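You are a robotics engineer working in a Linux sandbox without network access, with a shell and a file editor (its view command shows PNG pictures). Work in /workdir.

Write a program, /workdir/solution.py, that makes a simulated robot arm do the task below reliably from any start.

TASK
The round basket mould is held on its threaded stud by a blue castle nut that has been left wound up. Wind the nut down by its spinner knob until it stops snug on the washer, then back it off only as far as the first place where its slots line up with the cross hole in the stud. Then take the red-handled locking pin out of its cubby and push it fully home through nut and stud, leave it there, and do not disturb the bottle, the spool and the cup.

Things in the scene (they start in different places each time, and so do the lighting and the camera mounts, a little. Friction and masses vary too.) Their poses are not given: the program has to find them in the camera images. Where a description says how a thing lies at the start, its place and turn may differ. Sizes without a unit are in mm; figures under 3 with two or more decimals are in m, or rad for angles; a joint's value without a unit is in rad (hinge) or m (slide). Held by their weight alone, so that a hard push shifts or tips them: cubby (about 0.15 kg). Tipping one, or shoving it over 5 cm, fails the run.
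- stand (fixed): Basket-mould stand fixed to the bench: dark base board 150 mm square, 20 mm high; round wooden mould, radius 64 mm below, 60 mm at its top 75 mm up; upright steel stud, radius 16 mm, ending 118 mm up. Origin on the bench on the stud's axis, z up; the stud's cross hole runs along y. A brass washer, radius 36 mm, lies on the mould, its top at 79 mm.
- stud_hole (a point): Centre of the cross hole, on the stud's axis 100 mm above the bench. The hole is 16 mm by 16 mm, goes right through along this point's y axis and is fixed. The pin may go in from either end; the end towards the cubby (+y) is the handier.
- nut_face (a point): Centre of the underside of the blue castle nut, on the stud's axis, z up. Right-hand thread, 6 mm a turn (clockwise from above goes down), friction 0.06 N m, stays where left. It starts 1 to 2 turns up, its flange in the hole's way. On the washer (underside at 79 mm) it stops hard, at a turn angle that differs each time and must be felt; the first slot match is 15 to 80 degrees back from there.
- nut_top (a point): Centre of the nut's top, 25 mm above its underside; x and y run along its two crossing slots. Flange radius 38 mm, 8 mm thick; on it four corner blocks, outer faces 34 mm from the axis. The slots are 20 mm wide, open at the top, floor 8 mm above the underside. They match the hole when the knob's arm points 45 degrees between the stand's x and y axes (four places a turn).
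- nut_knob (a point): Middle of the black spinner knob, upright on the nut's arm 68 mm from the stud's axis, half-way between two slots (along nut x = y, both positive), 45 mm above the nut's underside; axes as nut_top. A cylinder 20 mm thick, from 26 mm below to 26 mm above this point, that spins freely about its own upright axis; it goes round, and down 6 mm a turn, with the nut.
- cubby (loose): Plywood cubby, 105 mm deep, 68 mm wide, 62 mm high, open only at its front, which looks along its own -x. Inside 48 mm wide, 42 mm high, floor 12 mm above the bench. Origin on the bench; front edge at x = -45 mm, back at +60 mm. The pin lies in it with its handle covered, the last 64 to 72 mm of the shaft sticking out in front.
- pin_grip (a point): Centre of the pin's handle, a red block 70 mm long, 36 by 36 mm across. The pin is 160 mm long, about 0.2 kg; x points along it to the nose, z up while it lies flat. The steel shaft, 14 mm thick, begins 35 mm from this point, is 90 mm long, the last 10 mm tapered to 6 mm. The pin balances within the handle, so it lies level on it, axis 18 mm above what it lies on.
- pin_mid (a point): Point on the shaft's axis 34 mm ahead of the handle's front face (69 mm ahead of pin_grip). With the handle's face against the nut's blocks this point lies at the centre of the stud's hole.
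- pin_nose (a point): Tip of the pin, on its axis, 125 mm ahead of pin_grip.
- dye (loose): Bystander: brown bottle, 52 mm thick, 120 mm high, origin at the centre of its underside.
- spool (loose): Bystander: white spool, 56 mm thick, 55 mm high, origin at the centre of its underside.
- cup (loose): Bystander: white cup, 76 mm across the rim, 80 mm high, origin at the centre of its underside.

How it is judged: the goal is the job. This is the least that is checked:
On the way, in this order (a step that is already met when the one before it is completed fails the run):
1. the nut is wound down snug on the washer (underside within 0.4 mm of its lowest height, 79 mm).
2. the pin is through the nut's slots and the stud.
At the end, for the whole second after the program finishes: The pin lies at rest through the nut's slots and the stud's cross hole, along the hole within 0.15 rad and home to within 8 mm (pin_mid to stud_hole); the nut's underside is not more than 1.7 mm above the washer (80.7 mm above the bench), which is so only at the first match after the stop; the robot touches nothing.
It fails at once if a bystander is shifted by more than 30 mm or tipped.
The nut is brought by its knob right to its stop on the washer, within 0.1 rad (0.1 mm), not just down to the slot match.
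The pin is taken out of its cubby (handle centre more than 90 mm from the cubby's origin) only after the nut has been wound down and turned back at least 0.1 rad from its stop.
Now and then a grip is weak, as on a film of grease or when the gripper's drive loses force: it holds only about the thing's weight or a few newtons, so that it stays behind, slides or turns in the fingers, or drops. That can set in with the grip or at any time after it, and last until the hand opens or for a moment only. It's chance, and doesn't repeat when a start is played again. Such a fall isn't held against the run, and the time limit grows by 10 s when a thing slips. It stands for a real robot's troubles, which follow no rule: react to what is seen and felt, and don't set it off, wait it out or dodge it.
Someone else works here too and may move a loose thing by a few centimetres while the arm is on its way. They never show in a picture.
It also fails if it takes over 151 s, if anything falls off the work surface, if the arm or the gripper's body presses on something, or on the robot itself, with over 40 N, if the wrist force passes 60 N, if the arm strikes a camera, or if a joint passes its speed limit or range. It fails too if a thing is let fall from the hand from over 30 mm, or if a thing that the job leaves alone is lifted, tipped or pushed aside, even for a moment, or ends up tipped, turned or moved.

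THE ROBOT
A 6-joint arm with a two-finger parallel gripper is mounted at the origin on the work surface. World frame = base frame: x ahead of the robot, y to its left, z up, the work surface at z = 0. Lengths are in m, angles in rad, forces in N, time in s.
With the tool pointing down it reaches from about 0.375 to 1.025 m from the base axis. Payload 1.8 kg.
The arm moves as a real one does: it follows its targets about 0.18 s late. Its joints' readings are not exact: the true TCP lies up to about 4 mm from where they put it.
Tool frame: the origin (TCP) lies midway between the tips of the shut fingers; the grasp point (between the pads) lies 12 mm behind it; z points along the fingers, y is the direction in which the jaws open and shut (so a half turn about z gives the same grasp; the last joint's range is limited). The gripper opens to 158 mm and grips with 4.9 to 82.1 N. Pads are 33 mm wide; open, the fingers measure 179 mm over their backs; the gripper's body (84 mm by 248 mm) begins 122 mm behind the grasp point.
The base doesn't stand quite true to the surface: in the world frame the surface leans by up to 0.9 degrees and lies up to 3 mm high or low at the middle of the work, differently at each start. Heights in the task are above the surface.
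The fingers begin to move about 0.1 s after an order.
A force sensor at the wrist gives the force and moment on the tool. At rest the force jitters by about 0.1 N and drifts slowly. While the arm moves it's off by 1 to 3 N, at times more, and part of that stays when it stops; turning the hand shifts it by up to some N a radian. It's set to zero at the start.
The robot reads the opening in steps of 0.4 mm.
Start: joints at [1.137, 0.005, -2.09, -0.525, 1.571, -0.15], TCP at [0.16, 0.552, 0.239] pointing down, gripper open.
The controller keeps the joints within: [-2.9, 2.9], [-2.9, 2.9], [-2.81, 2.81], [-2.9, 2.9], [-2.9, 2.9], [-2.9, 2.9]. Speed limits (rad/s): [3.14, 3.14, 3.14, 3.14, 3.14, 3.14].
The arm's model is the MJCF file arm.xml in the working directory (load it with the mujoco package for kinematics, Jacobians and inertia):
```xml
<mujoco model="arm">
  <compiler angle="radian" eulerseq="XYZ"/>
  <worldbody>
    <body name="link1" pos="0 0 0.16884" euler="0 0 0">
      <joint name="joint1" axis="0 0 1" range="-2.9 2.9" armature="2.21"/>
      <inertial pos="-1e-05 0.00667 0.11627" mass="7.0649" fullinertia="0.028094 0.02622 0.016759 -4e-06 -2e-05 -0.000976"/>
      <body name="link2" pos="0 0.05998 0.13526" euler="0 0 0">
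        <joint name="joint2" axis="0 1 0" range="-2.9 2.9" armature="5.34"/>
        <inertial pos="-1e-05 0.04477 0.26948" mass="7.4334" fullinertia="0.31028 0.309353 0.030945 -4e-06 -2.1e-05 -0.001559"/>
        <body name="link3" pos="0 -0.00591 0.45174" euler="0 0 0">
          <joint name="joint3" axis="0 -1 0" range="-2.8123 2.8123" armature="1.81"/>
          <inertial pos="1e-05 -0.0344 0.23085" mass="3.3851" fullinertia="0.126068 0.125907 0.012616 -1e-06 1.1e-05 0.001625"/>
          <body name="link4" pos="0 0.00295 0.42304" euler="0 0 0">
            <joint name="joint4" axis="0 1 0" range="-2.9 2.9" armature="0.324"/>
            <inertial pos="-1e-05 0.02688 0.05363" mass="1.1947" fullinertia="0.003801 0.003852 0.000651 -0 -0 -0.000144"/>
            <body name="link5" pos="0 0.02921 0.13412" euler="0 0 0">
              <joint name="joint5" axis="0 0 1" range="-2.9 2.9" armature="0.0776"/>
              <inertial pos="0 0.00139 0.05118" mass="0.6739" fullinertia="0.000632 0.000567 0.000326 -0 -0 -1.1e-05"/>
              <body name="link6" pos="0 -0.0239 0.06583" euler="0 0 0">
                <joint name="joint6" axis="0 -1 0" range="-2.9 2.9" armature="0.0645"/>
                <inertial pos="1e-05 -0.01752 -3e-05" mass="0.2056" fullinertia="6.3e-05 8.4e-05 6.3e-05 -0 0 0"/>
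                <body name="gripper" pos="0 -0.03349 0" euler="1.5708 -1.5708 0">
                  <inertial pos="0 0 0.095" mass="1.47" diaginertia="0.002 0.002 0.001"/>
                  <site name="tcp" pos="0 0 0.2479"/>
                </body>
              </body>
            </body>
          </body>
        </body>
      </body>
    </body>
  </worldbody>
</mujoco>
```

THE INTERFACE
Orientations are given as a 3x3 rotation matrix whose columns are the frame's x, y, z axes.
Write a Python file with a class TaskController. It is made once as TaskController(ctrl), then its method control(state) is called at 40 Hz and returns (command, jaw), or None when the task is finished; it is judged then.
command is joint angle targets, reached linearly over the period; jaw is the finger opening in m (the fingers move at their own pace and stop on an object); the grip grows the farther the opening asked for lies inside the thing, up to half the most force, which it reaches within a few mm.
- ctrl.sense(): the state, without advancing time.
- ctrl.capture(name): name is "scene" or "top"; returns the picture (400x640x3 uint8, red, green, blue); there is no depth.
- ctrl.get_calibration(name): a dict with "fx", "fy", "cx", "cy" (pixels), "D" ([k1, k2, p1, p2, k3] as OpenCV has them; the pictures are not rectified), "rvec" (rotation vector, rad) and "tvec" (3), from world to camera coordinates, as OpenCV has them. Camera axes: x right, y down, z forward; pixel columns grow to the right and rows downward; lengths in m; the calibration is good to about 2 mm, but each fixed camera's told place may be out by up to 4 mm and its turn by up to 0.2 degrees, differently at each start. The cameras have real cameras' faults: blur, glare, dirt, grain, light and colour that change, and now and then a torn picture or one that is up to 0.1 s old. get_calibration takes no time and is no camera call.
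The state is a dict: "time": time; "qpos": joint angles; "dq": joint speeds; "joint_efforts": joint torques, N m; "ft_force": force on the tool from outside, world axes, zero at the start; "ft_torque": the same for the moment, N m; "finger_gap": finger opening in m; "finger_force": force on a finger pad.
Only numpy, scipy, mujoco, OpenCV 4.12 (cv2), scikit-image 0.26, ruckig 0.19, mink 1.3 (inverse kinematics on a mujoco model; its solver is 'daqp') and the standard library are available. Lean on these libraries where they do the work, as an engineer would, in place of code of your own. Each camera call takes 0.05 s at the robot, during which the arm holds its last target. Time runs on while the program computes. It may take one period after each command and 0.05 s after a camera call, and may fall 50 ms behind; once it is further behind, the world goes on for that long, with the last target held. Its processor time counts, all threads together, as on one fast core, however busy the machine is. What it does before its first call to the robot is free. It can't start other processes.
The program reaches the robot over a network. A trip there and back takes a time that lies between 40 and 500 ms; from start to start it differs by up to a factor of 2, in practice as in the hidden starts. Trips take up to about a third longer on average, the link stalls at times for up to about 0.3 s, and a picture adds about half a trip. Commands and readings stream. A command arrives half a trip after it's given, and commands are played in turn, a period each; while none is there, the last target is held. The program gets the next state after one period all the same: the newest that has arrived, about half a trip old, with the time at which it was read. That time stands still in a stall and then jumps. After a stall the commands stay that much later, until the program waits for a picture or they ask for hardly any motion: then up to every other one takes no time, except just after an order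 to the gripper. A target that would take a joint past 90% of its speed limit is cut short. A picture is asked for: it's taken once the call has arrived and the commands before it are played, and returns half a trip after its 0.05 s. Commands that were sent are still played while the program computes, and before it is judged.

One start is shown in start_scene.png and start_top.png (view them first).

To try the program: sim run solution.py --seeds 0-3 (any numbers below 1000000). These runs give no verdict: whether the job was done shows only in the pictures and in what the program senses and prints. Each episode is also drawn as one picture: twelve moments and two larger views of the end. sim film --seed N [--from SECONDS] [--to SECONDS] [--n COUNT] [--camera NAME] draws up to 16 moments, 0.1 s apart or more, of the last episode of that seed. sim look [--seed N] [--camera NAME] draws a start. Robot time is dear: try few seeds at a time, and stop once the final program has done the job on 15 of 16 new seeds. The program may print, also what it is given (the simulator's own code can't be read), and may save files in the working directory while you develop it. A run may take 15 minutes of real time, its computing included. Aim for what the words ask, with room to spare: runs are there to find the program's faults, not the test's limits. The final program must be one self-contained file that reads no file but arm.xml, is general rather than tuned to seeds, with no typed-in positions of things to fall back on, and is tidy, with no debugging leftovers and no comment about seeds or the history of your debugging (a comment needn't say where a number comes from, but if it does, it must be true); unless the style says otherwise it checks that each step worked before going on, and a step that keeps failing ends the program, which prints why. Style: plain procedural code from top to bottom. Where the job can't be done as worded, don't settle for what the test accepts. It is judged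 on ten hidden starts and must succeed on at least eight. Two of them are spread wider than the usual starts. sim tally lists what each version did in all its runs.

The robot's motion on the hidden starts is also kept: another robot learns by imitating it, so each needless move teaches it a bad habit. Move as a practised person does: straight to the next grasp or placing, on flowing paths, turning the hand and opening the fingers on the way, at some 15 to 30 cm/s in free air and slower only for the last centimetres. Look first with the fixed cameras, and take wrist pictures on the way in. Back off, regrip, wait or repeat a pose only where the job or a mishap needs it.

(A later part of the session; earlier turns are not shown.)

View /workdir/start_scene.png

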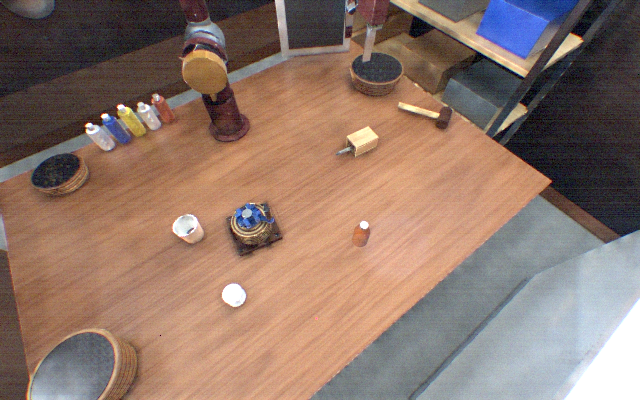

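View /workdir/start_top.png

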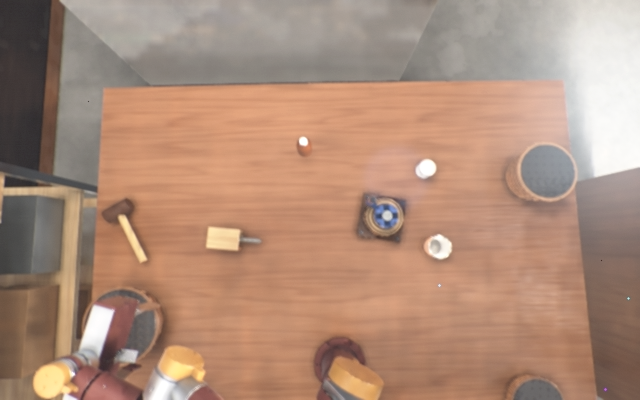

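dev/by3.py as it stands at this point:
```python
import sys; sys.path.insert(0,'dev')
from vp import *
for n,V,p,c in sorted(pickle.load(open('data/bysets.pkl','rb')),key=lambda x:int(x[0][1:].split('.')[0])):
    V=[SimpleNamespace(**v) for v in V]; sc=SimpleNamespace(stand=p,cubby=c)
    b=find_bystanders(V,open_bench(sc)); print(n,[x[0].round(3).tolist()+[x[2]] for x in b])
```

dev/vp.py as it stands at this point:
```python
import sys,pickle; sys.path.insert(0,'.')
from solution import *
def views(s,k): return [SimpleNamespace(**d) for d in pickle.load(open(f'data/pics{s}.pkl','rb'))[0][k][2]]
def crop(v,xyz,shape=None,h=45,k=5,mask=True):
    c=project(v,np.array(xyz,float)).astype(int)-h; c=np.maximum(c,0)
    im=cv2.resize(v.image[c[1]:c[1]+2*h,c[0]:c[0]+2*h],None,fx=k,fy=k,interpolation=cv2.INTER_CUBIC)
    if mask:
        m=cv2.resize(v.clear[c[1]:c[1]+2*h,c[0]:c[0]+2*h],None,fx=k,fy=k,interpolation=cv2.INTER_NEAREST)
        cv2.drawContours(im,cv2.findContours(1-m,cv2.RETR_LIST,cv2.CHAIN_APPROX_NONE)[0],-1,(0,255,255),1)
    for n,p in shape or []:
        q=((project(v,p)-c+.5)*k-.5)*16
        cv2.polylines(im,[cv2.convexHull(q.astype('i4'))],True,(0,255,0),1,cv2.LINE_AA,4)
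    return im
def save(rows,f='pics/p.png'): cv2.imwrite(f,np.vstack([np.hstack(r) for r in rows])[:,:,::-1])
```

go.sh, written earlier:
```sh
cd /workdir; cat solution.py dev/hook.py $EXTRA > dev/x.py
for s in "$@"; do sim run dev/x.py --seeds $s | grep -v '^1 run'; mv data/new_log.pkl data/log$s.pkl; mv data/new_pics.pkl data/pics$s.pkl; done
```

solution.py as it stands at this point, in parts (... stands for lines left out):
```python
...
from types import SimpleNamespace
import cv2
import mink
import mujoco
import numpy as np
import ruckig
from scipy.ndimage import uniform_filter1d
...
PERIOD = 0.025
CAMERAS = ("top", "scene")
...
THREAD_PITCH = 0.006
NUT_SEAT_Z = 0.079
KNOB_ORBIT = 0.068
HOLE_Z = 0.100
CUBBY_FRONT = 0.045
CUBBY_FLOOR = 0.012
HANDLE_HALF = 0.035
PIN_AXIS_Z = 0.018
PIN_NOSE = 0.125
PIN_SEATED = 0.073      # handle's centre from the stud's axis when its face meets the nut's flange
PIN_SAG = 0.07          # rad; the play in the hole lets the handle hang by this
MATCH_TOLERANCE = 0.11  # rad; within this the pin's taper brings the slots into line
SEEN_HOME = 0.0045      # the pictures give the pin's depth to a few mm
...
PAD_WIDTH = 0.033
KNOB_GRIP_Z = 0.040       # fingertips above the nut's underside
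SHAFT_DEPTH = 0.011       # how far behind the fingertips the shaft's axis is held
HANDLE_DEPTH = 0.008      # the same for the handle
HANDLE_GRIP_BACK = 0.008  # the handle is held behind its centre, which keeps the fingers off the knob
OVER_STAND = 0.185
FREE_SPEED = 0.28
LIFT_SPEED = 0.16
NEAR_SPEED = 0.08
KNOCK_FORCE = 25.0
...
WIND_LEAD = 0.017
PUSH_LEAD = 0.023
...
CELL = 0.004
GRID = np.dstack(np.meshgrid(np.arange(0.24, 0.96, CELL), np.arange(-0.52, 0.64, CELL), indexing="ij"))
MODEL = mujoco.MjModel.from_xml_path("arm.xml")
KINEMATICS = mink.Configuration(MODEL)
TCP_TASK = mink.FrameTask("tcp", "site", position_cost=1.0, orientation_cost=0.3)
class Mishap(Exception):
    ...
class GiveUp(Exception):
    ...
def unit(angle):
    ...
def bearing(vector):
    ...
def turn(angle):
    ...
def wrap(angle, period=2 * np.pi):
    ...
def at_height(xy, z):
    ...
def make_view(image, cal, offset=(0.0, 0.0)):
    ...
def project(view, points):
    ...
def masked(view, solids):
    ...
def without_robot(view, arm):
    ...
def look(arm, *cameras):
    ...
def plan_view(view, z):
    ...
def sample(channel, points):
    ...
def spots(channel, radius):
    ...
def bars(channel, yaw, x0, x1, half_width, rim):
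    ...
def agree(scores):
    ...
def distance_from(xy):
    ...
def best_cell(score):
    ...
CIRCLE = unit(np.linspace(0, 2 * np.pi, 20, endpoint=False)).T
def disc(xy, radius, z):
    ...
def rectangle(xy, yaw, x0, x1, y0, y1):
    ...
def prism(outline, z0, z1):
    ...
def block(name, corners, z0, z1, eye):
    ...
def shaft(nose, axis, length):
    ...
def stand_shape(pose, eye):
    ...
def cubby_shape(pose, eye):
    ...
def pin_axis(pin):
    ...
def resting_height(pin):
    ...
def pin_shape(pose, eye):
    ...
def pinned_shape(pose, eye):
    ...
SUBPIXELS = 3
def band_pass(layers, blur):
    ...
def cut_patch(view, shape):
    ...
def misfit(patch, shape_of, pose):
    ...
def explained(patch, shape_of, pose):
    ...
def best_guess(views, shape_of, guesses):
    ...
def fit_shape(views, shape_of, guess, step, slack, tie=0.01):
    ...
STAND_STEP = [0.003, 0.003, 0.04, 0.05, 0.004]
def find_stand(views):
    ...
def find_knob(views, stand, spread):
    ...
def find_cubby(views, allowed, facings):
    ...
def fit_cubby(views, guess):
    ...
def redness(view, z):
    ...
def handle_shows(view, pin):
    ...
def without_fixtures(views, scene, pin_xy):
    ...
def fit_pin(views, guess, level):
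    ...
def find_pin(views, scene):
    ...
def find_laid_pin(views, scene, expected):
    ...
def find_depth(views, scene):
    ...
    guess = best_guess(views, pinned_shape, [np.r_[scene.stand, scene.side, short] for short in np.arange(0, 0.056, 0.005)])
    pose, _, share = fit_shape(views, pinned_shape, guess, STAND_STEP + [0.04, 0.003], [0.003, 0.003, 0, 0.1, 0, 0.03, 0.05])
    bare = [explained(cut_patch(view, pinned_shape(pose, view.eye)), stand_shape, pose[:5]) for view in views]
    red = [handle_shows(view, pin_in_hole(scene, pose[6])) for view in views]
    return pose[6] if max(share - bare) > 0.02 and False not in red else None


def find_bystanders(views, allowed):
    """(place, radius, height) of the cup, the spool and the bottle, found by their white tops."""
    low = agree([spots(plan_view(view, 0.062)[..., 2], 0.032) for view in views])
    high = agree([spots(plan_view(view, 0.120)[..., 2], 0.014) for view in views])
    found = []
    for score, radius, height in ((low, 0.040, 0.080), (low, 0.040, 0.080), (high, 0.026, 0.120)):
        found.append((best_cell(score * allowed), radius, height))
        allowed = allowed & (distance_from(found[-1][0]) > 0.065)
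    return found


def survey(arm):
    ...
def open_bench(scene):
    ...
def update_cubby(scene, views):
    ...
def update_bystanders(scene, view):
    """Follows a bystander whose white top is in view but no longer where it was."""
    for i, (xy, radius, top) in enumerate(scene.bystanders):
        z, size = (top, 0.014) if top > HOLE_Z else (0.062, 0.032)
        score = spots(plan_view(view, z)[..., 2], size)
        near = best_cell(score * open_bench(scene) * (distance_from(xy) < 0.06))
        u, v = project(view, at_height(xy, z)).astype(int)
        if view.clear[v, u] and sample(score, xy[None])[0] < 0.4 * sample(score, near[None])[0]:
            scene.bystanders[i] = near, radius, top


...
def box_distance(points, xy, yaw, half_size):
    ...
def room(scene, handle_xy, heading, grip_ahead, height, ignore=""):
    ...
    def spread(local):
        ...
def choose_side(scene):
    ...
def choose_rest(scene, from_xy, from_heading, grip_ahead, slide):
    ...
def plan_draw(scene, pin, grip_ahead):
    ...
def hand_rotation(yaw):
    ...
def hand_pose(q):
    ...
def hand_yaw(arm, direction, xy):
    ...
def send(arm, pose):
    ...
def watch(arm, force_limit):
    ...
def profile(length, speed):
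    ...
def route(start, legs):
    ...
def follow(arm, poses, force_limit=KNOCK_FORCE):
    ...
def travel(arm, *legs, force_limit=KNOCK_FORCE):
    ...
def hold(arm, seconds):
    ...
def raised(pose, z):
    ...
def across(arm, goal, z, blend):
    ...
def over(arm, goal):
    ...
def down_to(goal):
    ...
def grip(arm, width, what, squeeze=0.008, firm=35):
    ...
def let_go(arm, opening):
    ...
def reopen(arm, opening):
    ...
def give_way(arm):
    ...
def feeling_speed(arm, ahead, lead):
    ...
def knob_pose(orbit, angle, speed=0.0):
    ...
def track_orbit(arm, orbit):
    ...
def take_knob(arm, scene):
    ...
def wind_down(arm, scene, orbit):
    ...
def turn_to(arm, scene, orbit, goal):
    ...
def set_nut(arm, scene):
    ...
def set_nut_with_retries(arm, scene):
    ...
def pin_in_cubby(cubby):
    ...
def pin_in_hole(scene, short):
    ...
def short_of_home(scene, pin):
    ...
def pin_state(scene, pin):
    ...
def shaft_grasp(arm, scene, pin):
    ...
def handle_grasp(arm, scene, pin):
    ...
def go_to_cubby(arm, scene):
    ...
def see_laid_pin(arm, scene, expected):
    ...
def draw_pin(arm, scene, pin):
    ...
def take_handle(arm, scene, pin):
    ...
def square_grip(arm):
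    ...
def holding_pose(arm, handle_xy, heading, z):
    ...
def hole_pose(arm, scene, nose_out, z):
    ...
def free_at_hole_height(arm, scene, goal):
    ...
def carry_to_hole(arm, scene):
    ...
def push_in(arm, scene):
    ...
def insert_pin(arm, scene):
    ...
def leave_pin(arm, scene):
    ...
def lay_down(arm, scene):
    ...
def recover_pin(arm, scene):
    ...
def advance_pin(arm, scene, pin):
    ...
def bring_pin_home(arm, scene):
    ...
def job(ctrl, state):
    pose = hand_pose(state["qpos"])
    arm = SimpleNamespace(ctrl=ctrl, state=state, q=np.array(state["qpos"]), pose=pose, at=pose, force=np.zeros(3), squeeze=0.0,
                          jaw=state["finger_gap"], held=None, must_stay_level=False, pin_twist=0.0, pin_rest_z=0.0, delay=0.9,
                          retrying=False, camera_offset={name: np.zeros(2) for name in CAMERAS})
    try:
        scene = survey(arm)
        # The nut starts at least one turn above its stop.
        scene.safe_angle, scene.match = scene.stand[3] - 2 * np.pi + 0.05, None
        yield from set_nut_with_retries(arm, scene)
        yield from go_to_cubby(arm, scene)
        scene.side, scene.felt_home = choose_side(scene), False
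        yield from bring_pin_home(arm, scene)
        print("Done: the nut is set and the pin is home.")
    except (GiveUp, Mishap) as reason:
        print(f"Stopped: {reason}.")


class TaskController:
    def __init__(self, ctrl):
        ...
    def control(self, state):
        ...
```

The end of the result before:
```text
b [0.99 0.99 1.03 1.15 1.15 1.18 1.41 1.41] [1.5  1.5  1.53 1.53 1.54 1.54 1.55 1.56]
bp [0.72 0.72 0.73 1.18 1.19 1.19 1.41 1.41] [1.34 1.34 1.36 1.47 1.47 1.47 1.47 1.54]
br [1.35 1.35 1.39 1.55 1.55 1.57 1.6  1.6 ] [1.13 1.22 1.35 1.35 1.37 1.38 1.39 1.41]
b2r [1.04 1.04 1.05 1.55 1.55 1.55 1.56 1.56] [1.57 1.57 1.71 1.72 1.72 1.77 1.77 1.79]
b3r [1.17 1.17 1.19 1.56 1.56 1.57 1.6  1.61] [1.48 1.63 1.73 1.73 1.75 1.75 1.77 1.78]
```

```bash
cd /workdir && python - <<'E'
exec(open('dev/ed.py').read())
rep('''def find_bystanders(views, allowed):
    """(place, radius, height) of the cup, the spool and the bottle, found by their white tops."""
    low = agree([spots(plan_view(view, 0.062)[..., 2], 0.032) for view in views])
    high = agree([spots(plan_view(view, 0.120)[..., 2], 0.014) for view in views])
''','''def white_spots(view, z, radius):
    """Even in shade, white is less yellow than the bench."""
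    plan = plan_view(view, z)
    return spots(np.maximum(plan[..., 2] - 0.8 * plan[..., 0], 0), radius)


def find_bystanders(views, allowed):
    """(place, radius, height) of the cup, the spool and the bottle, found by their white tops."""
    low = agree([white_spots(view, 0.062, 0.032) for view in views])
    high = agree([white_spots(view, 0.120, 0.014) for view in views])
''')
rep("score = spots(plan_view(view, z)[..., 2], size)","score = white_spots(view, z, size)")
done()
E
python dev/by3.py | awk 'NR%3==1'; awk 'length>120{print FILENAME":"NR": "length}' solution.py | wc -l;  awk 'length>120{print NR": "$0}' solution.py
```

```text
s0.0 [[0.604, -0.348, 0.08], [0.332, -0.336, 0.08], [0.748, 0.076, 0.12]]
s1.0 [[0.392, -0.368, 0.08], [0.62, -0.356, 0.08], [0.724, 0.096, 0.12]]
s2.0 [[0.596, -0.352, 0.08], [0.392, -0.372, 0.08], [0.792, 0.092, 0.12]]
s3.0 [[0.688, -0.38, 0.08], [0.404, -0.364, 0.08], [0.788, 0.104, 0.12]]
s4.0 [[0.672, -0.368, 0.08], [0.4, -0.344, 0.08], [0.764, 0.056, 0.12]]
s5.0 [[0.604, -0.296, 0.08], [0.428, -0.376, 0.08], [0.748, 0.132, 0.12]]
s6.0 [[0.568, -0.376, 0.08], [0.396, -0.372, 0.08], [0.732, 0.148, 0.12]]
s7.0 [[0.6, -0.352, 0.08], [0.408, -0.372, 0.08], [0.78, 0.12, 0.12]]
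s8.0 [[0.344, -0.388, 0.08], [0.592, -0.348, 0.08], [0.744, 0.068, 0.12]]
s9.0 [[0.668, -0.328, 0.08], [0.428, -0.396, 0.08], [0.744, 0.08, 0.12]]
s10.0 [[0.356, -0.392, 0.08], [0.68, -0.352, 0.08], [0.8, 0.044, 0.12]]
s11.1 [[0.416, -0.396, 0.08], [0.572, -0.372, 0.08], [0.744, 0.076, 0.12]]
32
135:     views = [make_view(arm.ctrl.capture(name), arm.ctrl.get_calibration(name), arm.camera_offset[name]) for name in cameras]
215:     return "shaft", np.vstack([nose + 0.003 * ring, nose - 0.010 * axis + 0.007 * ring, nose - length * axis + 0.007 * ring])
358:             change = [misfit(patch, shape_of, pose + d) - misfit(patch, shape_of, pose - d) for d in 0.4 * np.diag(step)[free]]
359:             patch.weight = patch.clear / np.sqrt(1 + np.sum((left @ whiten) ** 2, 1, keepdims=True) / 9).astype(np.float32)
364:                 patch.blur = max((0.8, 1.05, 1.35), key=lambda b: explained(SimpleNamespace(**{**vars(patch), "blur": b}), shape_of, pose))
392:     pose, _, share = fit_shape(views, stand_shape, best_guess(views, stand_shape, guesses), STAND_STEP, [0.003, 0.003, 0, 1, 0])
403:     scores = [allowed * bars(pale, facing, -0.060, CUBBY_FRONT, 0.034, 0.016) ** 2 * bars(grey, facing, 0.055, 0.112, 0.008, 0.010)
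412:     pose, _, share = fit_shape(views, cubby_shape, guess, [0.003, 0.003, 0.05, 0.003, 0.003, 0.08], [0.05, 0.05, 1, 0.003, 0.003, 0.02])
435:         solids += [prism(rectangle(xy, yaw, -0.078, 0.078, -0.078, 0.078), 0, 0.020), prism(xy + 0.066 * CIRCLE, 0.020, 0.085)]
460:         return best_guess(views, pin_shape, [fit_pin(views, best_guess(views, pin_shape, row), level=True) for row in rows])
470:     if pin[2] < PIN_AXIS_Z + 0.010 and abs(pin[4]) < 0.17 and box_distance(shaft_xy, scene.stand[:2], scene.stand[2], 0.075).min() > 0:
491:     guess = best_guess(views, pinned_shape, [np.r_[scene.stand, scene.side, short] for short in np.arange(0, 0.056, 0.005)])
492:     pose, _, share = fit_shape(views, pinned_shape, guess, STAND_STEP + [0.04, 0.003], [0.003, 0.003, 0, 0.1, 0, 0.03, 0.05])
538:     return (distance_from(scene.stand[:2]) > 0.085) & (distance_from(scene.cubby[:2]) > 0.075) & (distance_from(shaft_xy) > 0.040)
592:             gaps.append(box_distance(both, scene.cubby[:2] - 0.0075 * unit(scene.cubby[2]), scene.cubby[2], [0.0525, 0.034]))
602:     rooms = [room(scene, scene.stand[:2] + np.outer(reach, unit(side)), np.full(8, side + np.pi), -HANDLE_GRIP_BACK, HOLE_Z, "nut").min()
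612:     x, y, skew = (a.ravel() for a in np.meshgrid(np.arange(-0.12, 0.13, 0.02), np.arange(-0.20, 0.21, 0.02), np.arange(-1.2, 1.3, 0.2)))
616:     free = np.minimum(room(scene, xy, heading, grip_ahead, PIN_AXIS_Z), room(scene, xy, heading, -HANDLE_GRIP_BACK, PIN_AXIS_Z))
624:             free = room(scene, start + u * (end - start) - grip_ahead * unit(along).T, along, grip_ahead, CUBBY_FLOOR + PIN_AXIS_Z)
673:     TCP_TASK.set_target(mink.SE3.from_rotation_and_translation(mink.SO3.from_matrix(hand_rotation(pose[3])), arm.pose[:3]))
748:     near = np.linalg.norm((goal - arm.pose)[:2]) < (0.12 if arm.pose[2] > 0.135 else 0.06) and arm.pose[2] > goal[2] + 0.035
814:     return np.r_[orbit.centre + (KNOB_ORBIT + 0.08 * speed ** 2) * unit(angle), orbit.z + THREAD_PITCH * angle / (2 * np.pi), orbit.yaw]
835:                             yaw=hand_yaw(arm, yaw + np.pi / 2, centre), z=nut_z + KNOB_GRIP_Z - THREAD_PITCH * crank / (2 * np.pi))
929:     return np.r_[cubby[:2] + turn(cubby[2]) @ cubby[3:5] - PIN_NOSE * unit(heading), CUBBY_FLOOR + PIN_AXIS_Z, heading, 0]
933:     return np.r_[scene.stand[:2] + (PIN_SEATED + short) * unit(scene.side), HOLE_Z - PIN_SEATED * PIN_SAG, scene.side + np.pi, 0]
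947:     if pin[2] > 0.075 and 0 < ahead < PIN_NOSE + 0.006 and abs(beside) < 0.012 and abs(wrap(pin[3] - scene.side - np.pi)) < 0.2:
1061:     return room(scene, poses[:, :2] + HANDLE_GRIP_BACK * unit(headings).T, headings, -HANDLE_GRIP_BACK, HOLE_Z).min() > 0.010
1130:     yield from travel(arm, (clear, 0.12, 0.04), (clear + np.r_[0.02 * unit(scene.side), 0, 0], FREE_SPEED, 0), force_limit=58)
1150:         yield from travel(arm, *across(arm, goal, max(arm.pose[2], HOLE_Z - HANDLE_DEPTH) if direct else OVER_STAND, 0), force_limit=45)
1164:         beside, nose_out = (arm.at[:2] - scene.stand[:2]) @ turn(scene.side - np.pi / 2) - [0, PIN_NOSE + HANDLE_GRIP_BACK]
1222:     arm = SimpleNamespace(ctrl=ctrl, state=state, q=np.array(state["qpos"]), pose=pose, at=pose, force=np.zeros(3), squeeze=0.0,
1223:                           jaw=state["finger_gap"], held=None, must_stay_level=False, pin_twist=0.0, pin_rest_z=0.0, delay=0.9,
```

```bash
cd /workdir && python - <<'E'
exec(open('dev/ed.py').read())
rep('''    views = [make_view(arm.ctrl.capture(name), arm.ctrl.get_calibration(name), arm.camera_offset[name]) for name in cameras]
''','''    views = [make_view(arm.ctrl.capture(name), arm.ctrl.get_calibration(name), arm.camera_offset[name])
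             for name in cameras]
''')
rep('''    return "shaft", np.vstack([nose + 0.003 * ring, nose - 0.010 * axis + 0.007 * ring, nose - length * axis + 0.007 * ring])
''','''    sections = ((0, 0.003), (0.010, 0.007), (length, 0.007))
    return "shaft", np.vstack([nose - back * axis + radius * ring for back, radius in sections])
''')
rep('''            change = [misfit(patch, shape_of, pose + d) - misfit(patch, shape_of, pose - d) for d in 0.4 * np.diag(step)[free]]
            patch.weight = patch.clear / np.sqrt(1 + np.sum((left @ whiten) ** 2, 1, keepdims=True) / 9).astype(np.float32)
''','''            change = [misfit(patch, shape_of, pose + d) - misfit(patch, shape_of, pose - d)
                      for d in 0.4 * np.diag(step)[free]]
            surprise = np.sum((left @ whiten) ** 2, 1, keepdims=True)
            patch.weight = patch.clear / np.sqrt(1 + surprise / 9).astype(np.float32)
''')
rep('''                patch.blur = max((0.8, 1.05, 1.35), key=lambda b: explained(SimpleNamespace(**{**vars(patch), "blur": b}), shape_of, pose))
''','''                trials = [SimpleNamespace(**{**vars(patch), "blur": blur}) for blur in (0.8, 1.05, 1.35)]
                patch.blur = max(trials, key=lambda trial: explained(trial, shape_of, pose)).blur
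''')
rep('''    pose, _, share = fit_shape(views, stand_shape, best_guess(views, stand_shape, guesses), STAND_STEP, [0.003, 0.003, 0, 1, 0])
''','''    guess = best_guess(views, stand_shape, guesses)
    pose, _, share = fit_shape(views, stand_shape, guess, STAND_STEP, [0.003, 0.003, 0, 1, 0])
''')
rep('''0.034, 0.016) ** 2 * bars(grey, facing, 0.055, 0.112, 0.008, 0.010)
              for facing in facings]''','''0.034, 0.016) ** 2
              * bars(grey, facing, 0.055, 0.112, 0.008, 0.010) for facing in facings]''')
rep('''    pose, _, share = fit_shape(views, cubby_shape, guess, [0.003, 0.003, 0.05, 0.003, 0.003, 0.08], [0.05, 0.05, 1, 0.003, 0.003, 0.02])
''','''    step, slack = [0.003, 0.003, 0.05, 0.003, 0.003, 0.08], [0.05, 0.05, 1, 0.003, 0.003, 0.02]
    pose, _, share = fit_shape(views, cubby_shape, guess, step, slack)
''')
rep('''        solids += [prism(rectangle(xy, yaw, -0.078, 0.078, -0.078, 0.078), 0, 0.020), prism(xy + 0.066 * CIRCLE, 0.020, 0.085)]
''','''        solids.append(prism(rectangle(xy, yaw, -0.078, 0.078, -0.078, 0.078), 0, 0.020))
        solids.append(prism(xy + 0.066 * CIRCLE, 0.020, 0.085))
''')
rep('''        return best_guess(views, pin_shape, [fit_pin(views, best_guess(views, pin_shape, row), level=True) for row in rows])
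''','''        fits = [fit_pin(views, best_guess(views, pin_shape, row), level=True) for row in rows]
        return best_guess(views, pin_shape, fits)
''')
rep('''    if pin[2] < PIN_AXIS_Z + 0.010 and abs(pin[4]) < 0.17 and box_distance(shaft_xy, scene.stand[:2], scene.stand[2], 0.075).min() > 0:
''','''    off_board = box_distance(shaft_xy, scene.stand[:2], scene.stand[2], 0.075).min() > 0
    if pin[2] < PIN_AXIS_Z + 0.010 and abs(pin[4]) < 0.17 and off_board:
''')
rep('''    guess = best_guess(views, pinned_shape, [np.r_[scene.stand, scene.side, short] for short in np.arange(0, 0.056, 0.005)])
    pose, _, share = fit_shape(views, pinned_shape, guess, STAND_STEP + [0.04, 0.003], [0.003, 0.003, 0, 0.1, 0, 0.03, 0.05])
''','''    guesses = [np.r_[scene.stand, scene.side, short] for short in np.arange(0, 0.056, 0.005)]
    step, slack = STAND_STEP + [0.04, 0.003], [0.003, 0.003, 0, 0.1, 0, 0.03, 0.05]
    pose, _, share = fit_shape(views, pinned_shape, best_guess(views, pinned_shape, guesses), step, slack)
''')
rep('''(distance_from(scene.stand[:2]) > 0.085) & (distance_from(scene.cubby[:2]) > 0.075) & (distance_from(shaft_xy) > 0.040)
''','''((distance_from(scene.stand[:2]) > 0.085) & (distance_from(scene.cubby[:2]) > 0.075)
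            & (distance_from(shaft_xy) > 0.040))
''')
rep('''            gaps.append(box_distance(both, scene.cubby[:2] - 0.0075 * unit(scene.cubby[2]), scene.cubby[2], [0.0525, 0.034]))
''','''            middle = scene.cubby[:2] - 0.0075 * unit(scene.cubby[2])
            gaps.append(box_distance(both, middle, scene.cubby[2], [0.0525, 0.034]))
''')
rep('''np.full(8, side + np.pi), -HANDLE_GRIP_BACK, HOLE_Z, "nut").min()
             for side in sides]''','''np.full(8, side + np.pi),
                  -HANDLE_GRIP_BACK, HOLE_Z, "nut").min() for side in sides]''')
rep('''    x, y, skew = (a.ravel() for a in np.meshgrid(np.arange(-0.12, 0.13, 0.02), np.arange(-0.20, 0.21, 0.02), np.arange(-1.2, 1.3, 0.2)))
''','''    choices = np.meshgrid(np.arange(-0.12, 0.13, 0.02), np.arange(-0.20, 0.21, 0.02), np.arange(-1.2, 1.3, 0.2))
    x, y, skew = (a.ravel() for a in choices)
''')
rep('''    free = np.minimum(room(scene, xy, heading, grip_ahead, PIN_AXIS_Z), room(scene, xy, heading, -HANDLE_GRIP_BACK, PIN_AXIS_Z))
''','''    free = np.min([room(scene, xy, heading, ahead, PIN_AXIS_Z) for ahead in (grip_ahead, -HANDLE_GRIP_BACK)], axis=0)
''')
rep('''            free = room(scene, start + u * (end - start) - grip_ahead * unit(along).T, along, grip_ahead, CUBBY_FLOOR + PIN_AXIS_Z)
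''','''            handle_xy = start + u * (end - start) - grip_ahead * unit(along).T
            free = room(scene, handle_xy, along, grip_ahead, CUBBY_FLOOR + PIN_AXIS_Z)
''')
rep('''    TCP_TASK.set_target(mink.SE3.from_rotation_and_translation(mink.SO3.from_matrix(hand_rotation(pose[3])), arm.pose[:3]))
''','''    rotation = mink.SO3.from_matrix(hand_rotation(pose[3]))
    TCP_TASK.set_target(mink.SE3.from_rotation_and_translation(rotation, arm.pose[:3]))
''')
rep('''    near = np.linalg.norm((goal - arm.pose)[:2]) < (0.12 if arm.pose[2] > 0.135 else 0.06) and arm.pose[2] > goal[2] + 0.035
    return across(arm, goal, arm.pose[2] if near else OVER_STAND, 0.03 if arm.pose[2] > 0.135 or not near else 0.01)
''','''    high = arm.pose[2] > 0.135
    near = np.linalg.norm((goal - arm.pose)[:2]) < (0.12 if high else 0.06) and arm.pose[2] > goal[2] + 0.035
    return across(arm, goal, arm.pose[2] if near else OVER_STAND, 0.03 if high or not near else 0.01)
''')
rep('''    return np.r_[orbit.centre + (KNOB_ORBIT + 0.08 * speed ** 2) * unit(angle), orbit.z + THREAD_PITCH * angle / (2 * np.pi), orbit.yaw]
''','''    xy = orbit.centre + (KNOB_ORBIT + 0.08 * speed ** 2) * unit(angle)
    return np.r_[xy, orbit.z + THREAD_PITCH * angle / (2 * np.pi), orbit.yaw]
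''')
rep('''centre), z=nut_z + KNOB_GRIP_Z''','''centre),
                            z=nut_z + KNOB_GRIP_Z''')
rep('''    return np.r_[cubby[:2] + turn(cubby[2]) @ cubby[3:5] - PIN_NOSE * unit(heading), CUBBY_FLOOR + PIN_AXIS_Z, heading, 0]
''','''    nose = cubby[:2] + turn(cubby[2]) @ cubby[3:5]
    return np.r_[nose - PIN_NOSE * unit(heading), CUBBY_FLOOR + PIN_AXIS_Z, heading, 0]
''')
rep('''    return np.r_[scene.stand[:2] + (PIN_SEATED + short) * unit(scene.side), HOLE_Z - PIN_SEATED * PIN_SAG, scene.side + np.pi, 0]
''','''    xy = scene.stand[:2] + (PIN_SEATED + short) * unit(scene.side)
    return np.r_[xy, HOLE_Z - PIN_SEATED * PIN_SAG, scene.side + np.pi, 0]
''')
rep('''    if pin[2] > 0.075 and 0 < ahead < PIN_NOSE + 0.006 and abs(beside) < 0.012 and abs(wrap(pin[3] - scene.side - np.pi)) < 0.2:
''','''    in_line = abs(beside) < 0.012 and abs(wrap(pin[3] - scene.side - np.pi)) < 0.2
    if pin[2] > 0.075 and 0 < ahead < PIN_NOSE + 0.006 and in_line:
''')
rep('''    return room(scene, poses[:, :2] + HANDLE_GRIP_BACK * unit(headings).T, headings, -HANDLE_GRIP_BACK, HOLE_Z).min() > 0.010
''','''    places = poses[:, :2] + HANDLE_GRIP_BACK * unit(headings).T
    return room(scene, places, headings, -HANDLE_GRIP_BACK, HOLE_Z).min() > 0.010
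''')
rep('''    yield from travel(arm, (clear, 0.12, 0.04), (clear + np.r_[0.02 * unit(scene.side), 0, 0], FREE_SPEED, 0), force_limit=58)
''','''    aside = clear + np.r_[0.02 * unit(scene.side), 0, 0]
    yield from travel(arm, (clear, 0.12, 0.04), (aside, FREE_SPEED, 0), force_limit=58)
''')
rep('''        yield from travel(arm, *across(arm, goal, max(arm.pose[2], HOLE_Z - HANDLE_DEPTH) if direct else OVER_STAND, 0), force_limit=45)
''','''        z = max(arm.pose[2], HOLE_Z - HANDLE_DEPTH) if direct else OVER_STAND
        yield from travel(arm, *across(arm, goal, z, 0), force_limit=45)
''')
rep('''        beside, nose_out = (arm.at[:2] - scene.stand[:2]) @ turn(scene.side - np.pi / 2) - [0, PIN_NOSE + HANDLE_GRIP_BACK]
''','''        hand_out, beside = (arm.at[:2] - scene.stand[:2]) @ turn(scene.side)
        nose_out = hand_out - PIN_NOSE - HANDLE_GRIP_BACK
''')
between('''    arm = SimpleNamespace(ctrl=ctrl''','''    try:
        scene = survey''','''    arm = SimpleNamespace(ctrl=ctrl, state=state, q=np.array(state["qpos"]), pose=pose, at=pose, force=np.zeros(3),
                          squeeze=0.0, jaw=state["finger_gap"], held=None, must_stay_level=False, pin_twist=0.0,
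                          pin_rest_z=0.0, delay=0.9, retrying=False,
                          camera_offset={name: np.zeros(2) for name in CAMERAS})
''')
done()
E
awk 'length>120{print NR": "$0}' solution.py; python -m pyflakes solution.py 2>&1 | head; bash dev/go.sh 9; sim tally | tail -2
```

```text
seed 9: ran (41.47 s, 0.91 s of it while the program computed)
  peaks (forces smoothed over 0.04 s; joint_speed as a share of its limit): {'wrist_N': 23.87, 'joint_speed': 0.44}
  printed:
          find_stand (array([ 0.5007, -0.0272,  0.19  ,  0.2753,  0.0855]), array([0.601 , 0.5405], dtype=float32)) cpu 0.41
          find_cubby (array([ 0.6036,  0.2663,  3.8828,  0.1117, -0.0035, -0.0021]), np.float32(0.66728127)) cpu 0.49
      0.0-  6.6 take_knob peak 6 
      6.6- 18.0 wind_down peak 23 -7.381948856793757
       turns 1.219 true z 86.3 seen z 85.5  centre err [-1.6 -0.6] backoff deg 28.8
     18.0- 19.4 turn_to peak 24 
      0.0- 19.7 set_nut peak 24 
       match -6.878588900621238 [ 0.499  -0.0275  0.19   -6.8875  0.0795]
          find_knob -6.8430408355412125 cpu 0.07
          find_cubby (array([ 0.6016,  0.2658,  3.8806,  0.1103, -0.0037, -0.0017]), np.float32(0.67531884)) cpu 0.12
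     19.7- 21.9 go_to_cubby peak 5 
          choose_side 1.7607908967506931 cpu 0.00
          plan_draw (array([0.5297, 0.2052]), np.float64(3.8789288830138013), (array([0.4575, 0.1886]), np.float64(4.9023835503404865), np.float64(0.09562771779155631))) cpu 0.06
          fit_pin [0.4597 0.196  0.018  4.8567 0.    ] cpu 0.01
     21.9- 28.9 draw_pin peak 6 [0.4562 0.1954 0.018  4.9024 0.    ]
     28.9- 31.4 take_handle peak 3 
     31.4- 32.6 carry_to_hole peak 6 
     32.6- 37.3 push_in peak 12 (np.float64(0.0045988567424885204), np.True_)
       end tcp [0.4827 0.0565 0.0923 1.7605] F [-7.4  7.5  1.9]
          fit_shape (array([ 0.499 , -0.0276,  0.19  , -6.8512,  0.0795,  1.7615, -0.001 ]), array([0.4557], dtype=float32)) cpu 0.11
     37.3- 39.0 leave_pin peak 23 [0.4854 0.0432 0.0949 4.9024 0.    ]
    Done: the nut is set and the pin is home.
    slack: [('draw_pin', 25.4)] [('take_handle', 31.3)] 2
seed 9 drawn, picture: /workdir/pics/film_34_9.png
version 19, dev/x.py: 1 runs, on seeds 9; peak wrist force 24 N, highest fall 2 mm, largest shift of a thing to be left alone 6 mm
The program as it stands hasn't run.
```

```bash
cd /workdir && python - <<'E'
import sys; sys.path.insert(0,'dev')
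from vp import *
np.set_printoptions(precision=4,suppress=True)
for s in (9,5,7,0,11,2,4,3,6):
  P,E=pickle.load(open(f'data/pics{s}.pkl','rb'))
  c=[e for e in E if e[0]=='find_cubby'][0][2][0]
  def bare(pose,eye): return [p for p in cubby_shape(np.r_[pose,c[3:]],eye) if p[0]!='shaft']
  out=[]
  for k in range(len(P)):
    V=[v for v,n in zip(views(s,k),P[k][1]) if n=='scene']
    for v in V: v.offset=np.zeros(3)
    r=fit_shape(V,bare,c[:3],[.003,.003,.05],[.05,.05,1]); out.append((round(P[k][0]),r[0],r[2].round(2)))
  print(s,[(o[0],((o[1]-out[0][1])*1e3).round().tolist(),float(o[2][0].round(2))) for o in out])
E
sim film --seed 9 --from 25.3 --to 28.5 --n 12 --camera top
```

```text
9 [(0, [0.0, 0.0, 0.0], 0.6600000262260437), (22, [-0.0, 0.0, 3.0], 0.6700000166893005), (29, [-6.0, 1.0, -16.0], 0.7699999809265137), (39, [-6.0, 1.0, -12.0], 0.7099999785423279)]
5 [(0, [0.0, 0.0, 0.0], 0.6600000262260437), (22, [-0.0, 0.0, 1.0], 0.6100000143051147), (22, [0.0, -0.0, -7.0], 0.6000000238418579), (31, [-5.0, 2.0, -5.0], 0.27000001072883606), (44, [-1.0, -0.0, -18.0], 0.550000011920929)]
7 [(0, [0.0, 0.0, 0.0], 0.699999988079071), (37, [-0.0, 0.0, -0.0], 0.6899999976158142), (37, [-0.0, 0.0, -0.0], 0.6899999976158142), (45, [-7.0, 3.0, -1.0], 0.6899999976158142), (56, [-2.0, 0.0, 59.0], 0.75)]
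0 [(0, [0.0, 0.0, 0.0], 0.550000011920929), (30, [-0.0, 1.0, 1.0], 0.4699999988079071), (30, [0.0, 1.0, -6.0], 0.4300000071525574), (41, [-3.0, 9.0, 78.0], 0.6299999952316284), (50, [5.0, -16.0, 67.0], 0.05999999865889549), (67, [-5.0, 7.0, 50.0], 0.5799999833106995), (67, [-4.0, 7.0, 53.0], 0.6100000143051147), (75, [-4.0, 7.0, 54.0], 0.5699999928474426), (75, [-4.0, 7.0, 46.0], 0.6000000238418579), (84, [-4.0, 7.0, 51.0], 0.5899999737739563), (84, [-5.0, 7.0, 54.0], 0.6100000143051147), (92, [-5.0, 7.0, 54.0], 0.6000000238418579), (92, [-4.0, 7.0, 56.0], 0.5899999737739563), (101, [-4.0, 7.0, 42.0], 0.6200000047683716), (101, [-4.0, 7.0, 53.0], 0.6000000238418579), (110, [-4.0, 7.0, 54.0], 0.5899999737739563), (110, [-4.0, 7.0, 49.0], 0.5799999833106995), (118, [-4.0, 7.0, 53.0], 0.5799999833106995), (118, [-5.0, 7.0, 52.0], 0.6000000238418579), (127, [-5.0, 7.0, 58.0], 0.6000000238418579), (127, [-4.0, 7.0, 59.0], 0.5899999737739563), (135, [-5.0, 7.0, 58.0], 0.5899999737739563), (135, [-5.0, 7.0, 48.0], 0.5600000023841858)]
11 [(0, [0.0, 0.0, 0.0], 0.5600000023841858), (32, [-3.0, 5.0, -7.0], 0.3100000023841858), (32, [-3.0, 5.0, -30.0], 0.3100000023841858), (32, [-3.0, 5.0, -37.0], 0.3100000023841858), (42, [-1.0, 8.0, 14.0], 0.4699999988079071), (51, [-13.0, -15.0, 397.0], 0.07000000029802322), (63, [-2.0, 5.0, 21.0], 0.8100000023841858), (63, [-1.0, 5.0, 23.0], 0.800000011920929), (70, [-1.0, 5.0, 21.0], 0.8299999833106995), (70, [-1.0, 5.0, 22.0], 0.8299999833106995), (78, [-1.0, 5.0, 29.0], 0.8399999737739563), (78, [-2.0, 5.0, 23.0], 0.8399999737739563), (85, [-2.0, 5.0, 21.0], 0.8399999737739563), (85, [-1.0, 5.0, 19.0], 0.8299999833106995), (92, [-2.0, 5.0, 23.0], 0.8299999833106995), (92, [-1.0, 5.0, 25.0], 0.8399999737739563), (99, [-2.0, 5.0, 22.0], 0.8399999737739563), (99, [-1.0, 5.0, 21.0], 0.8299999833106995), (106, [-2.0, 5.0, 23.0], 0.8399999737739563)]
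2 [(0, [0.0, 0.0, 0.0], 0.5400000214576721), (26, [0.0, 1.0, -8.0], 0.4699999988079071), (33, [0.0, -1.0, -10.0], 0.7599999904632568), (44, [0.0, -1.0, 1.0], 0.6100000143051147), (47, [1.0, -1.0, 1.0], 0.6399999856948853), (47, [1.0, -1.0, 0.0], 0.6399999856948853)]
4 [(0, [0.0, 0.0, 0.0], 0.7599999904632568), (46, [-0.0, 0.0, -11.0], 0.75), (55, [-0.0, 0.0, -8.0], 0.7799999713897705), (66, [-5.0, -4.0, 9.0], 0.8199999928474426), (77, [-5.0, -4.0, 8.0], 0.800000011920929)]
3 [(0, [0.0, 0.0, 0.0], 0.5099999904632568), (33, [0.0, -0.0, 3.0], 0.5099999904632568), (40, [-2.0, -0.0, 12.0], 0.7200000286102295), (50, [0.0, -1.0, 1.0], 0.7300000190734863)]
6 [(0, [0.0, 0.0, 0.0], 0.5299999713897705), (33, [-1.0, -1.0, -21.0], 0.6700000166893005)]
picture: /workdir/pics/part_1_9.png
```

View /workdir/pics/part_1_9.png

```bash
cd /workdir && python - <<'E'
import pickle,numpy as np
np.set_printoptions(precision=4,suppress=True,linewidth=200)
L=pickle.load(open('data/log9.pkl','rb'))
for l in L[::3]:
    if 23.5<l['time']<28.5: print('%.2f'%l['time'],l['cmd'],l['tcp'],l['ft_force'].round(1),l['ft_torque'].round(2),'%.4f %.0f'%(l['finger_gap'],l['finger_force']))
E
```

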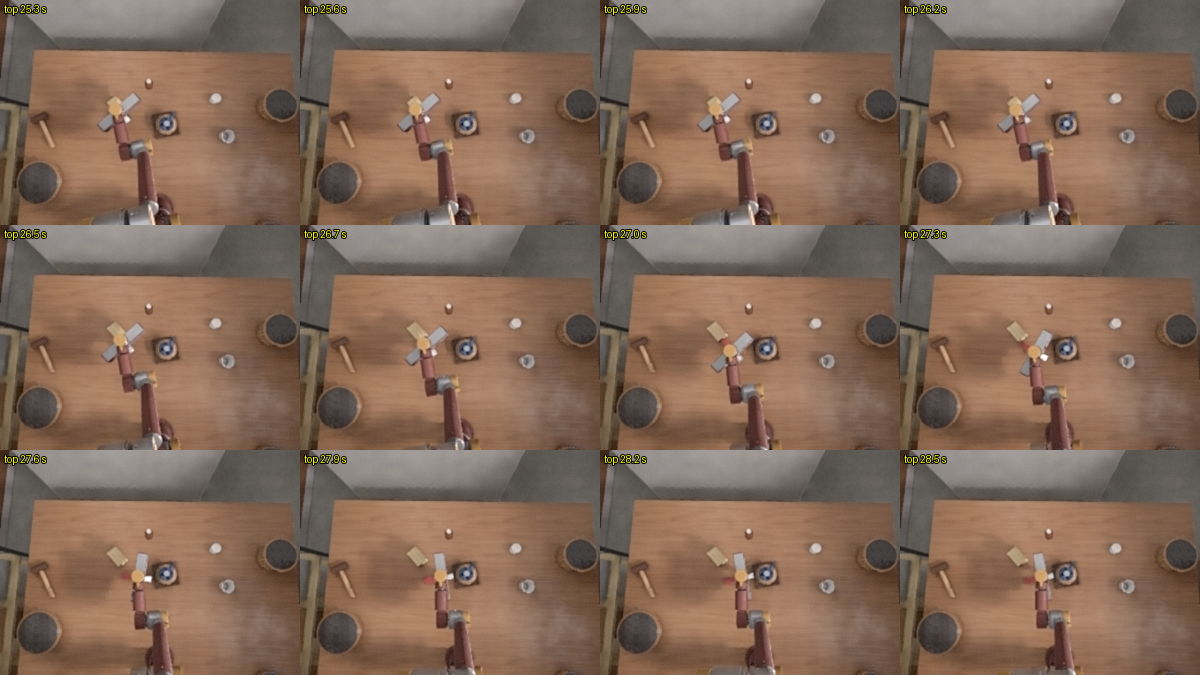

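```text
23.57 [0.5449 0.2196 0.1152 0.7373] [0.5121 0.2562 0.1399 0.7392] [-0.2 -1.1 -1.1] [-0.09 -0.    0.01] 0.0442 0
23.71 [0.545  0.2195 0.101  0.7373] [0.5121 0.2562 0.1397 0.7391] [-0.5 -1.1 -1.2] [-0.09  0.03  0.01] 0.0442 0
23.77 [0.545  0.2195 0.0861 0.7373] [0.512  0.2562 0.1394 0.7419] [-0.4 -0.2 -1.2] [-0.04  0.04  0.03] 0.0442 0
23.84 [0.545  0.2195 0.0714 0.7373] [0.5126 0.2542 0.1383 0.7442] [-0.7  0.3 -2.4] [0.04 0.1  0.02] 0.0442 0
23.92 [0.545  0.2195 0.0586 0.7373] [0.5164 0.2488 0.1374 0.7437] [-1.4  0.  -2.5] [-0.07  0.11  0.  ] 0.0442 0
24.01 [0.545  0.2195 0.049  0.7373] [0.5255 0.2411 0.1387 0.7419] [ 0.7  0.1 -1.3] [-0.05  0.01  0.01] 0.0442 0
24.08 [0.545  0.2195 0.0422 0.7373] [0.5324 0.2337 0.1379 0.7398] [-0.2 -1.3 -0.5] [-0.13 -0.02  0.01] 0.0442 0
24.15 [0.545  0.2195 0.0363 0.7373] [0.5372 0.2282 0.1347 0.7381] [-1.5 -1.3 -1.1] [-0.14 -0.02  0.01] 0.0442 0
24.23 [0.545  0.2195 0.0304 0.7373] [0.5418 0.2239 0.1287 0.7369] [-0.5 -2.  -2.4] [-0.18  0.04  0.01] 0.0442 0
24.27 [0.545  0.2195 0.0247 0.7373] [0.5451 0.2225 0.1236 0.7366] [ 0.6 -0.5 -1.3] [-0.11  0.01  0.01] 0.0442 0
24.35 [0.545  0.2195 0.0207 0.7373] [0.549  0.2214 0.1141 0.7362] [ 1.4 -2.2  0. ] [-0.13 -0.07  0.02] 0.0442 0
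24.43 [0.545  0.2195 0.0191 0.7373] [0.5492 0.2207 0.1002 0.7364] [ 0.8 -1.5 -1.9] [-0.08  0.01  0.01] 0.0442 0
24.52 [0.545  0.2195 0.019  0.7373] [0.5487 0.22   0.0821 0.7364] [ 0.2 -1.1 -2.6] [-0.1   0.02  0.01] 0.0442 0
24.59 [0.545  0.2195 0.019  0.7373] [0.5486 0.2198 0.0688 0.7364] [-0.2  0.2 -3.1] [-0.1   0.02  0.01] 0.0442 0
24.63 [0.545  0.2195 0.019  0.7373] [0.5484 0.2197 0.0622 0.7364] [-0.7 -1.  -2.6] [-0.09  0.03  0.02] 0.0442 0
24.71 [0.545  0.2195 0.019  0.7373] [0.5482 0.2196 0.0524 0.7365] [-0.5  0.2 -2.3] [-0.1   0.01  0.02] 0.0442 0
24.81 [0.545  0.2195 0.019  0.7373] [0.5486 0.2197 0.0427 0.7365] [-0.9 -0.2 -2.7] [-0.1  -0.02  0.  ] 0.0442 0
24.88 [0.545  0.2195 0.019  0.7373] [0.548  0.2196 0.0362 0.7365] [-0.1 -0.5 -2.4] [-0.07  0.01 -0.  ] 0.0442 0
24.94 [0.545  0.2195 0.019  0.7373] [0.5473 0.2194 0.0312 0.7365] [-0.7 -0.7 -2.2] [-0.08  0.02  0.01] 0.0442 0
25.01 [0.545  0.2195 0.019  0.7373] [0.5464 0.2191 0.0262 0.7365] [-0.3 -0.9 -1.9] [-0.1   0.02  0.01] 0.0442 0
25.08 [0.545  0.2195 0.019  0.7373] [0.5457 0.219  0.0224 0.7366] [-0.6 -0.6 -1.8] [-0.09  0.03  0.02] 0.0442 0
25.21 [0.545  0.2195 0.019  0.7373] [0.5459 0.2191 0.0203 0.7365] [-0.2 -0.3 -1.6] [-0.09  0.01  0.  ] 0.0442 0
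25.27 [0.545  0.2195 0.019  0.7373] [0.546  0.2191 0.02   0.7366] [-0.6 -1.3 -1.2] [-0.09  0.03  0.01] 0.0358 0
25.32 [0.545  0.2195 0.019  0.7373] [0.5459 0.2191 0.0199 0.7365] [-0.5 -1.  -1.4] [-0.08  0.01 -0.01] 0.0232 0
25.40 [0.545  0.2195 0.019  0.7373] [0.5459 0.2192 0.0198 0.7364] [-1.4  0.4 -1.3] [ 0.11  0.06 -0.04] 0.0134 41
25.49 [0.5446 0.2191 0.0194 0.7373] [0.5459 0.219  0.0198 0.7371] [-0.3 -1.2 -0.5] [-0.12  0.02  0.02] 0.0134 41
25.57 [0.5431 0.2178 0.0205 0.7373] [0.5459 0.219  0.0197 0.7372] [-0.5 -1.2 -0.1] [-0.14 -0.05  0.01] 0.0134 41
25.62 [0.5394 0.2144 0.0216 0.7373] [0.5459 0.219  0.0197 0.7371] [-0.4 -1.5  0.3] [-0.11 -0.05  0.01] 0.0134 41
25.67 [0.5331 0.2086 0.022  0.7373] [0.5459 0.219  0.0196 0.737 ] [-0.3 -1.1  0.5] [-0.05 -0.05  0.03] 0.0134 41
25.74 [0.5251 0.2013 0.022  0.7373] [0.5459 0.219  0.0196 0.7371] [-0.2 -1.2  0.6] [-0.11 -0.09 -0.  ] 0.0134 41
25.87 [0.5163 0.1933 0.022  0.7373] [0.5459 0.219  0.0195 0.7371] [-0.4 -1.5  1.3] [-0.1  -0.13 -0.  ] 0.0134 41
25.94 [0.5075 0.1852 0.022  0.7373] [0.5459 0.219  0.0195 0.7371] [-0.2 -1.5  1.2] [-0.07 -0.15  0.01] 0.0134 41
26.02 [0.4986 0.1771 0.022  0.7373] [0.5458 0.219  0.0195 0.737 ] [ 0.7 -1.   1.1] [-0.   -0.37 -0.01] 0.0134 41
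26.07 [0.4898 0.169  0.022  0.7373] [0.5457 0.219  0.0195 0.737 ] [ 1.  -1.1  1.4] [ 0.01 -0.45 -0.02] 0.0134 41
26.07 [0.4809 0.1609 0.022  0.7373] [0.5457 0.219  0.0195 0.737 ] [ 1.  -1.1  1.4] [ 0.01 -0.45 -0.02] 0.0134 41
26.19 [0.4722 0.1529 0.022  0.7392] [0.5434 0.2183 0.0192 0.7376] [3.2 0.  2.9] [ 0.19 -0.95 -0.09] 0.0134 41
26.27 [0.4667 0.1462 0.022  0.7718] [0.5385 0.2155 0.0195 0.7396] [2.6 1.1 1.6] [ 0.25 -0.74 -0.05] 0.0134 41
26.36 [0.4654 0.1413 0.022  0.8446] [0.5305 0.2085 0.0198 0.7397] [ 2.7 -0.1  1.8] [ 0.12 -0.57 -0.03] 0.0134 41
26.43 [0.4663 0.1373 0.022  0.9385] [0.5229 0.2016 0.02   0.7389] [-0.4 -1.6  0.7] [-0.01 -0.35  0.  ] 0.0134 41
26.54 [0.4672 0.1333 0.022  1.0324] [0.5161 0.1954 0.0204 0.7386] [ 0.5 -0.3 -0.5] [ 0.11 -0.26  0.02] 0.0134 41
26.62 [0.4681 0.1292 0.022  1.1263] [0.5104 0.1895 0.0206 0.7384] [ 0.2  0.4 -2.5] [ 0.01 -0.14  0.02] 0.0134 41
26.69 [0.469  0.1252 0.0216 1.2199] [0.5033 0.1825 0.0208 0.738 ] [ 0.  -1.3 -2.6] [-0.06 -0.07  0.02] 0.0134 41
26.77 [0.4699 0.1212 0.0201 1.3126] [0.495  0.175  0.0208 0.7379] [-1.2 -0.8 -4. ] [-0.06 -0.05 -0.  ] 0.0134 41
26.80 [0.4707 0.1173 0.0177 1.4045] [0.4913 0.1716 0.0209 0.7378] [-0.4 -3.  -2.7] [-0.04 -0.05  0.01] 0.0134 41
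26.88 [0.4716 0.1134 0.0152 1.4961] [0.4828 0.1636 0.021  0.7386] [ 0.3  0.7 -1.8] [-0.08 -0.05  0.01] 0.0134 41
26.95 [0.4724 0.1096 0.0128 1.5847] [0.4748 0.156  0.021  0.7496] [ 0.4 -1.6 -1.2] [-0.09  0.02 -0.01] 0.0134 41
27.07 [0.4732 0.1062 0.0107 1.662 ] [0.4663 0.1459 0.0205 0.8128] [ 0.3 -2.4 -3.6] [-0.24  0.25  0.01] 0.0134 41
27.13 [0.4737 0.1038 0.0092 1.7178] [0.4649 0.1415 0.0205 0.8732] [-0.6 -2.4 -4.2] [-0.21  0.15 -0.  ] 0.0134 41
27.21 [0.474  0.1025 0.0084 1.7479] [0.4651 0.137  0.0209 0.9532] [ 0.2 -1.1 -3.7] [-0.21  0.08 -0.01] 0.0134 41
27.28 [0.4741 0.1021 0.0081 1.7587] [0.4655 0.1328 0.021  1.0403] [ 0.4 -0.9 -3.4] [-0.2  0.1  0. ] 0.0134 41
27.37 [0.4741 0.102  0.008  1.7607] [0.4663 0.1283 0.0209 1.1408] [-0.1 -2.1 -3. ] [-0.19  0.08  0.  ] 0.0134 41
27.44 [0.4741 0.102  0.008  1.7608] [0.4678 0.1243 0.0213 1.2325] [-0.4 -1.5 -4.5] [-0.21  0.1   0.02] 0.0134 41
27.48 [0.4741 0.102  0.008  1.7608] [0.4691 0.1222 0.0217 1.2836] [-0.8 -1.6 -0.9] [-0.2   0.07  0.01] 0.0134 41
27.56 [0.4741 0.102  0.008  1.7608] [0.4709 0.1183 0.0206 1.3753] [-0.9 -1.8 -2.7] [-0.2   0.01  0.02] 0.0134 41
27.68 [0.4741 0.102  0.008  1.7608] [0.4717 0.1122 0.017  1.514 ] [-0.  -0.1 -3.5] [-0.23  0.06  0.01] 0.0134 41
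27.75 [0.4741 0.102  0.0087 1.7608] [0.4725 0.1086 0.0149 1.5933] [-0.7 -0.  -3.3] [-0.25  0.04  0.01] 0.0134 41
27.82 [0.4741 0.102  0.0116 1.7608] [0.4731 0.1058 0.013  1.6574] [-0.9 -1.1 -3. ] [-0.26  0.03  0.01] 0.0134 41
27.90 [0.4741 0.102  0.018  1.7608] [0.4735 0.1037 0.0117 1.7024] [-1.  -1.1 -4.1] [-0.26  0.04 -0.  ] 0.0134 41
27.96 [0.4741 0.102  0.0273 1.7608] [0.4737 0.1028 0.0111 1.7252] [-1.4 -1.1 -3.6] [-0.25  0.02  0.02] 0.0134 41
28.02 [0.4741 0.1023 0.0376 1.7608] [0.474  0.1022 0.0108 1.7412] [-0.5 -0.7 -3.4] [-0.23  0.02 -0.01] 0.0134 41
28.10 [0.4737 0.1042 0.0474 1.7608] [0.4743 0.1022 0.0104 1.7511] [-0.6 -0.8 -1.8] [-0.03  0.01 -0.01] 0.0181 0
28.19 [0.4727 0.1094 0.0549 1.7608] [0.4741 0.1019 0.0095 1.7569] [-0.2 -0.5 -1.1] [-0.11  0.01  0.01] 0.0409 0
28.27 [0.471  0.1184 0.0588 1.7608] [0.4736 0.102  0.0087 1.759 ] [-0.1 -0.5 -1.8] [-0.08  0.04 -0.  ] 0.0557 0
28.33 [0.4685 0.1309 0.0599 1.7608] [0.4735 0.1019 0.0086 1.7599] [-0.1 -0.5 -1.8] [-0.1   0.03  0.  ] 0.0590 0
28.41 [0.4657 0.1455 0.06   1.7608] [0.4736 0.1021 0.0087 1.7604] [ 0.4  0.  -1.5] [-0.05 -0.01 -0.01] 0.0597 0
28.49 [0.4629 0.1605 0.06   1.7608] [0.4721 0.1017 0.0106 1.7603] [-0.6 -1.7 -2.3] [-0.15  0.05  0.  ] 0.0601 0
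```

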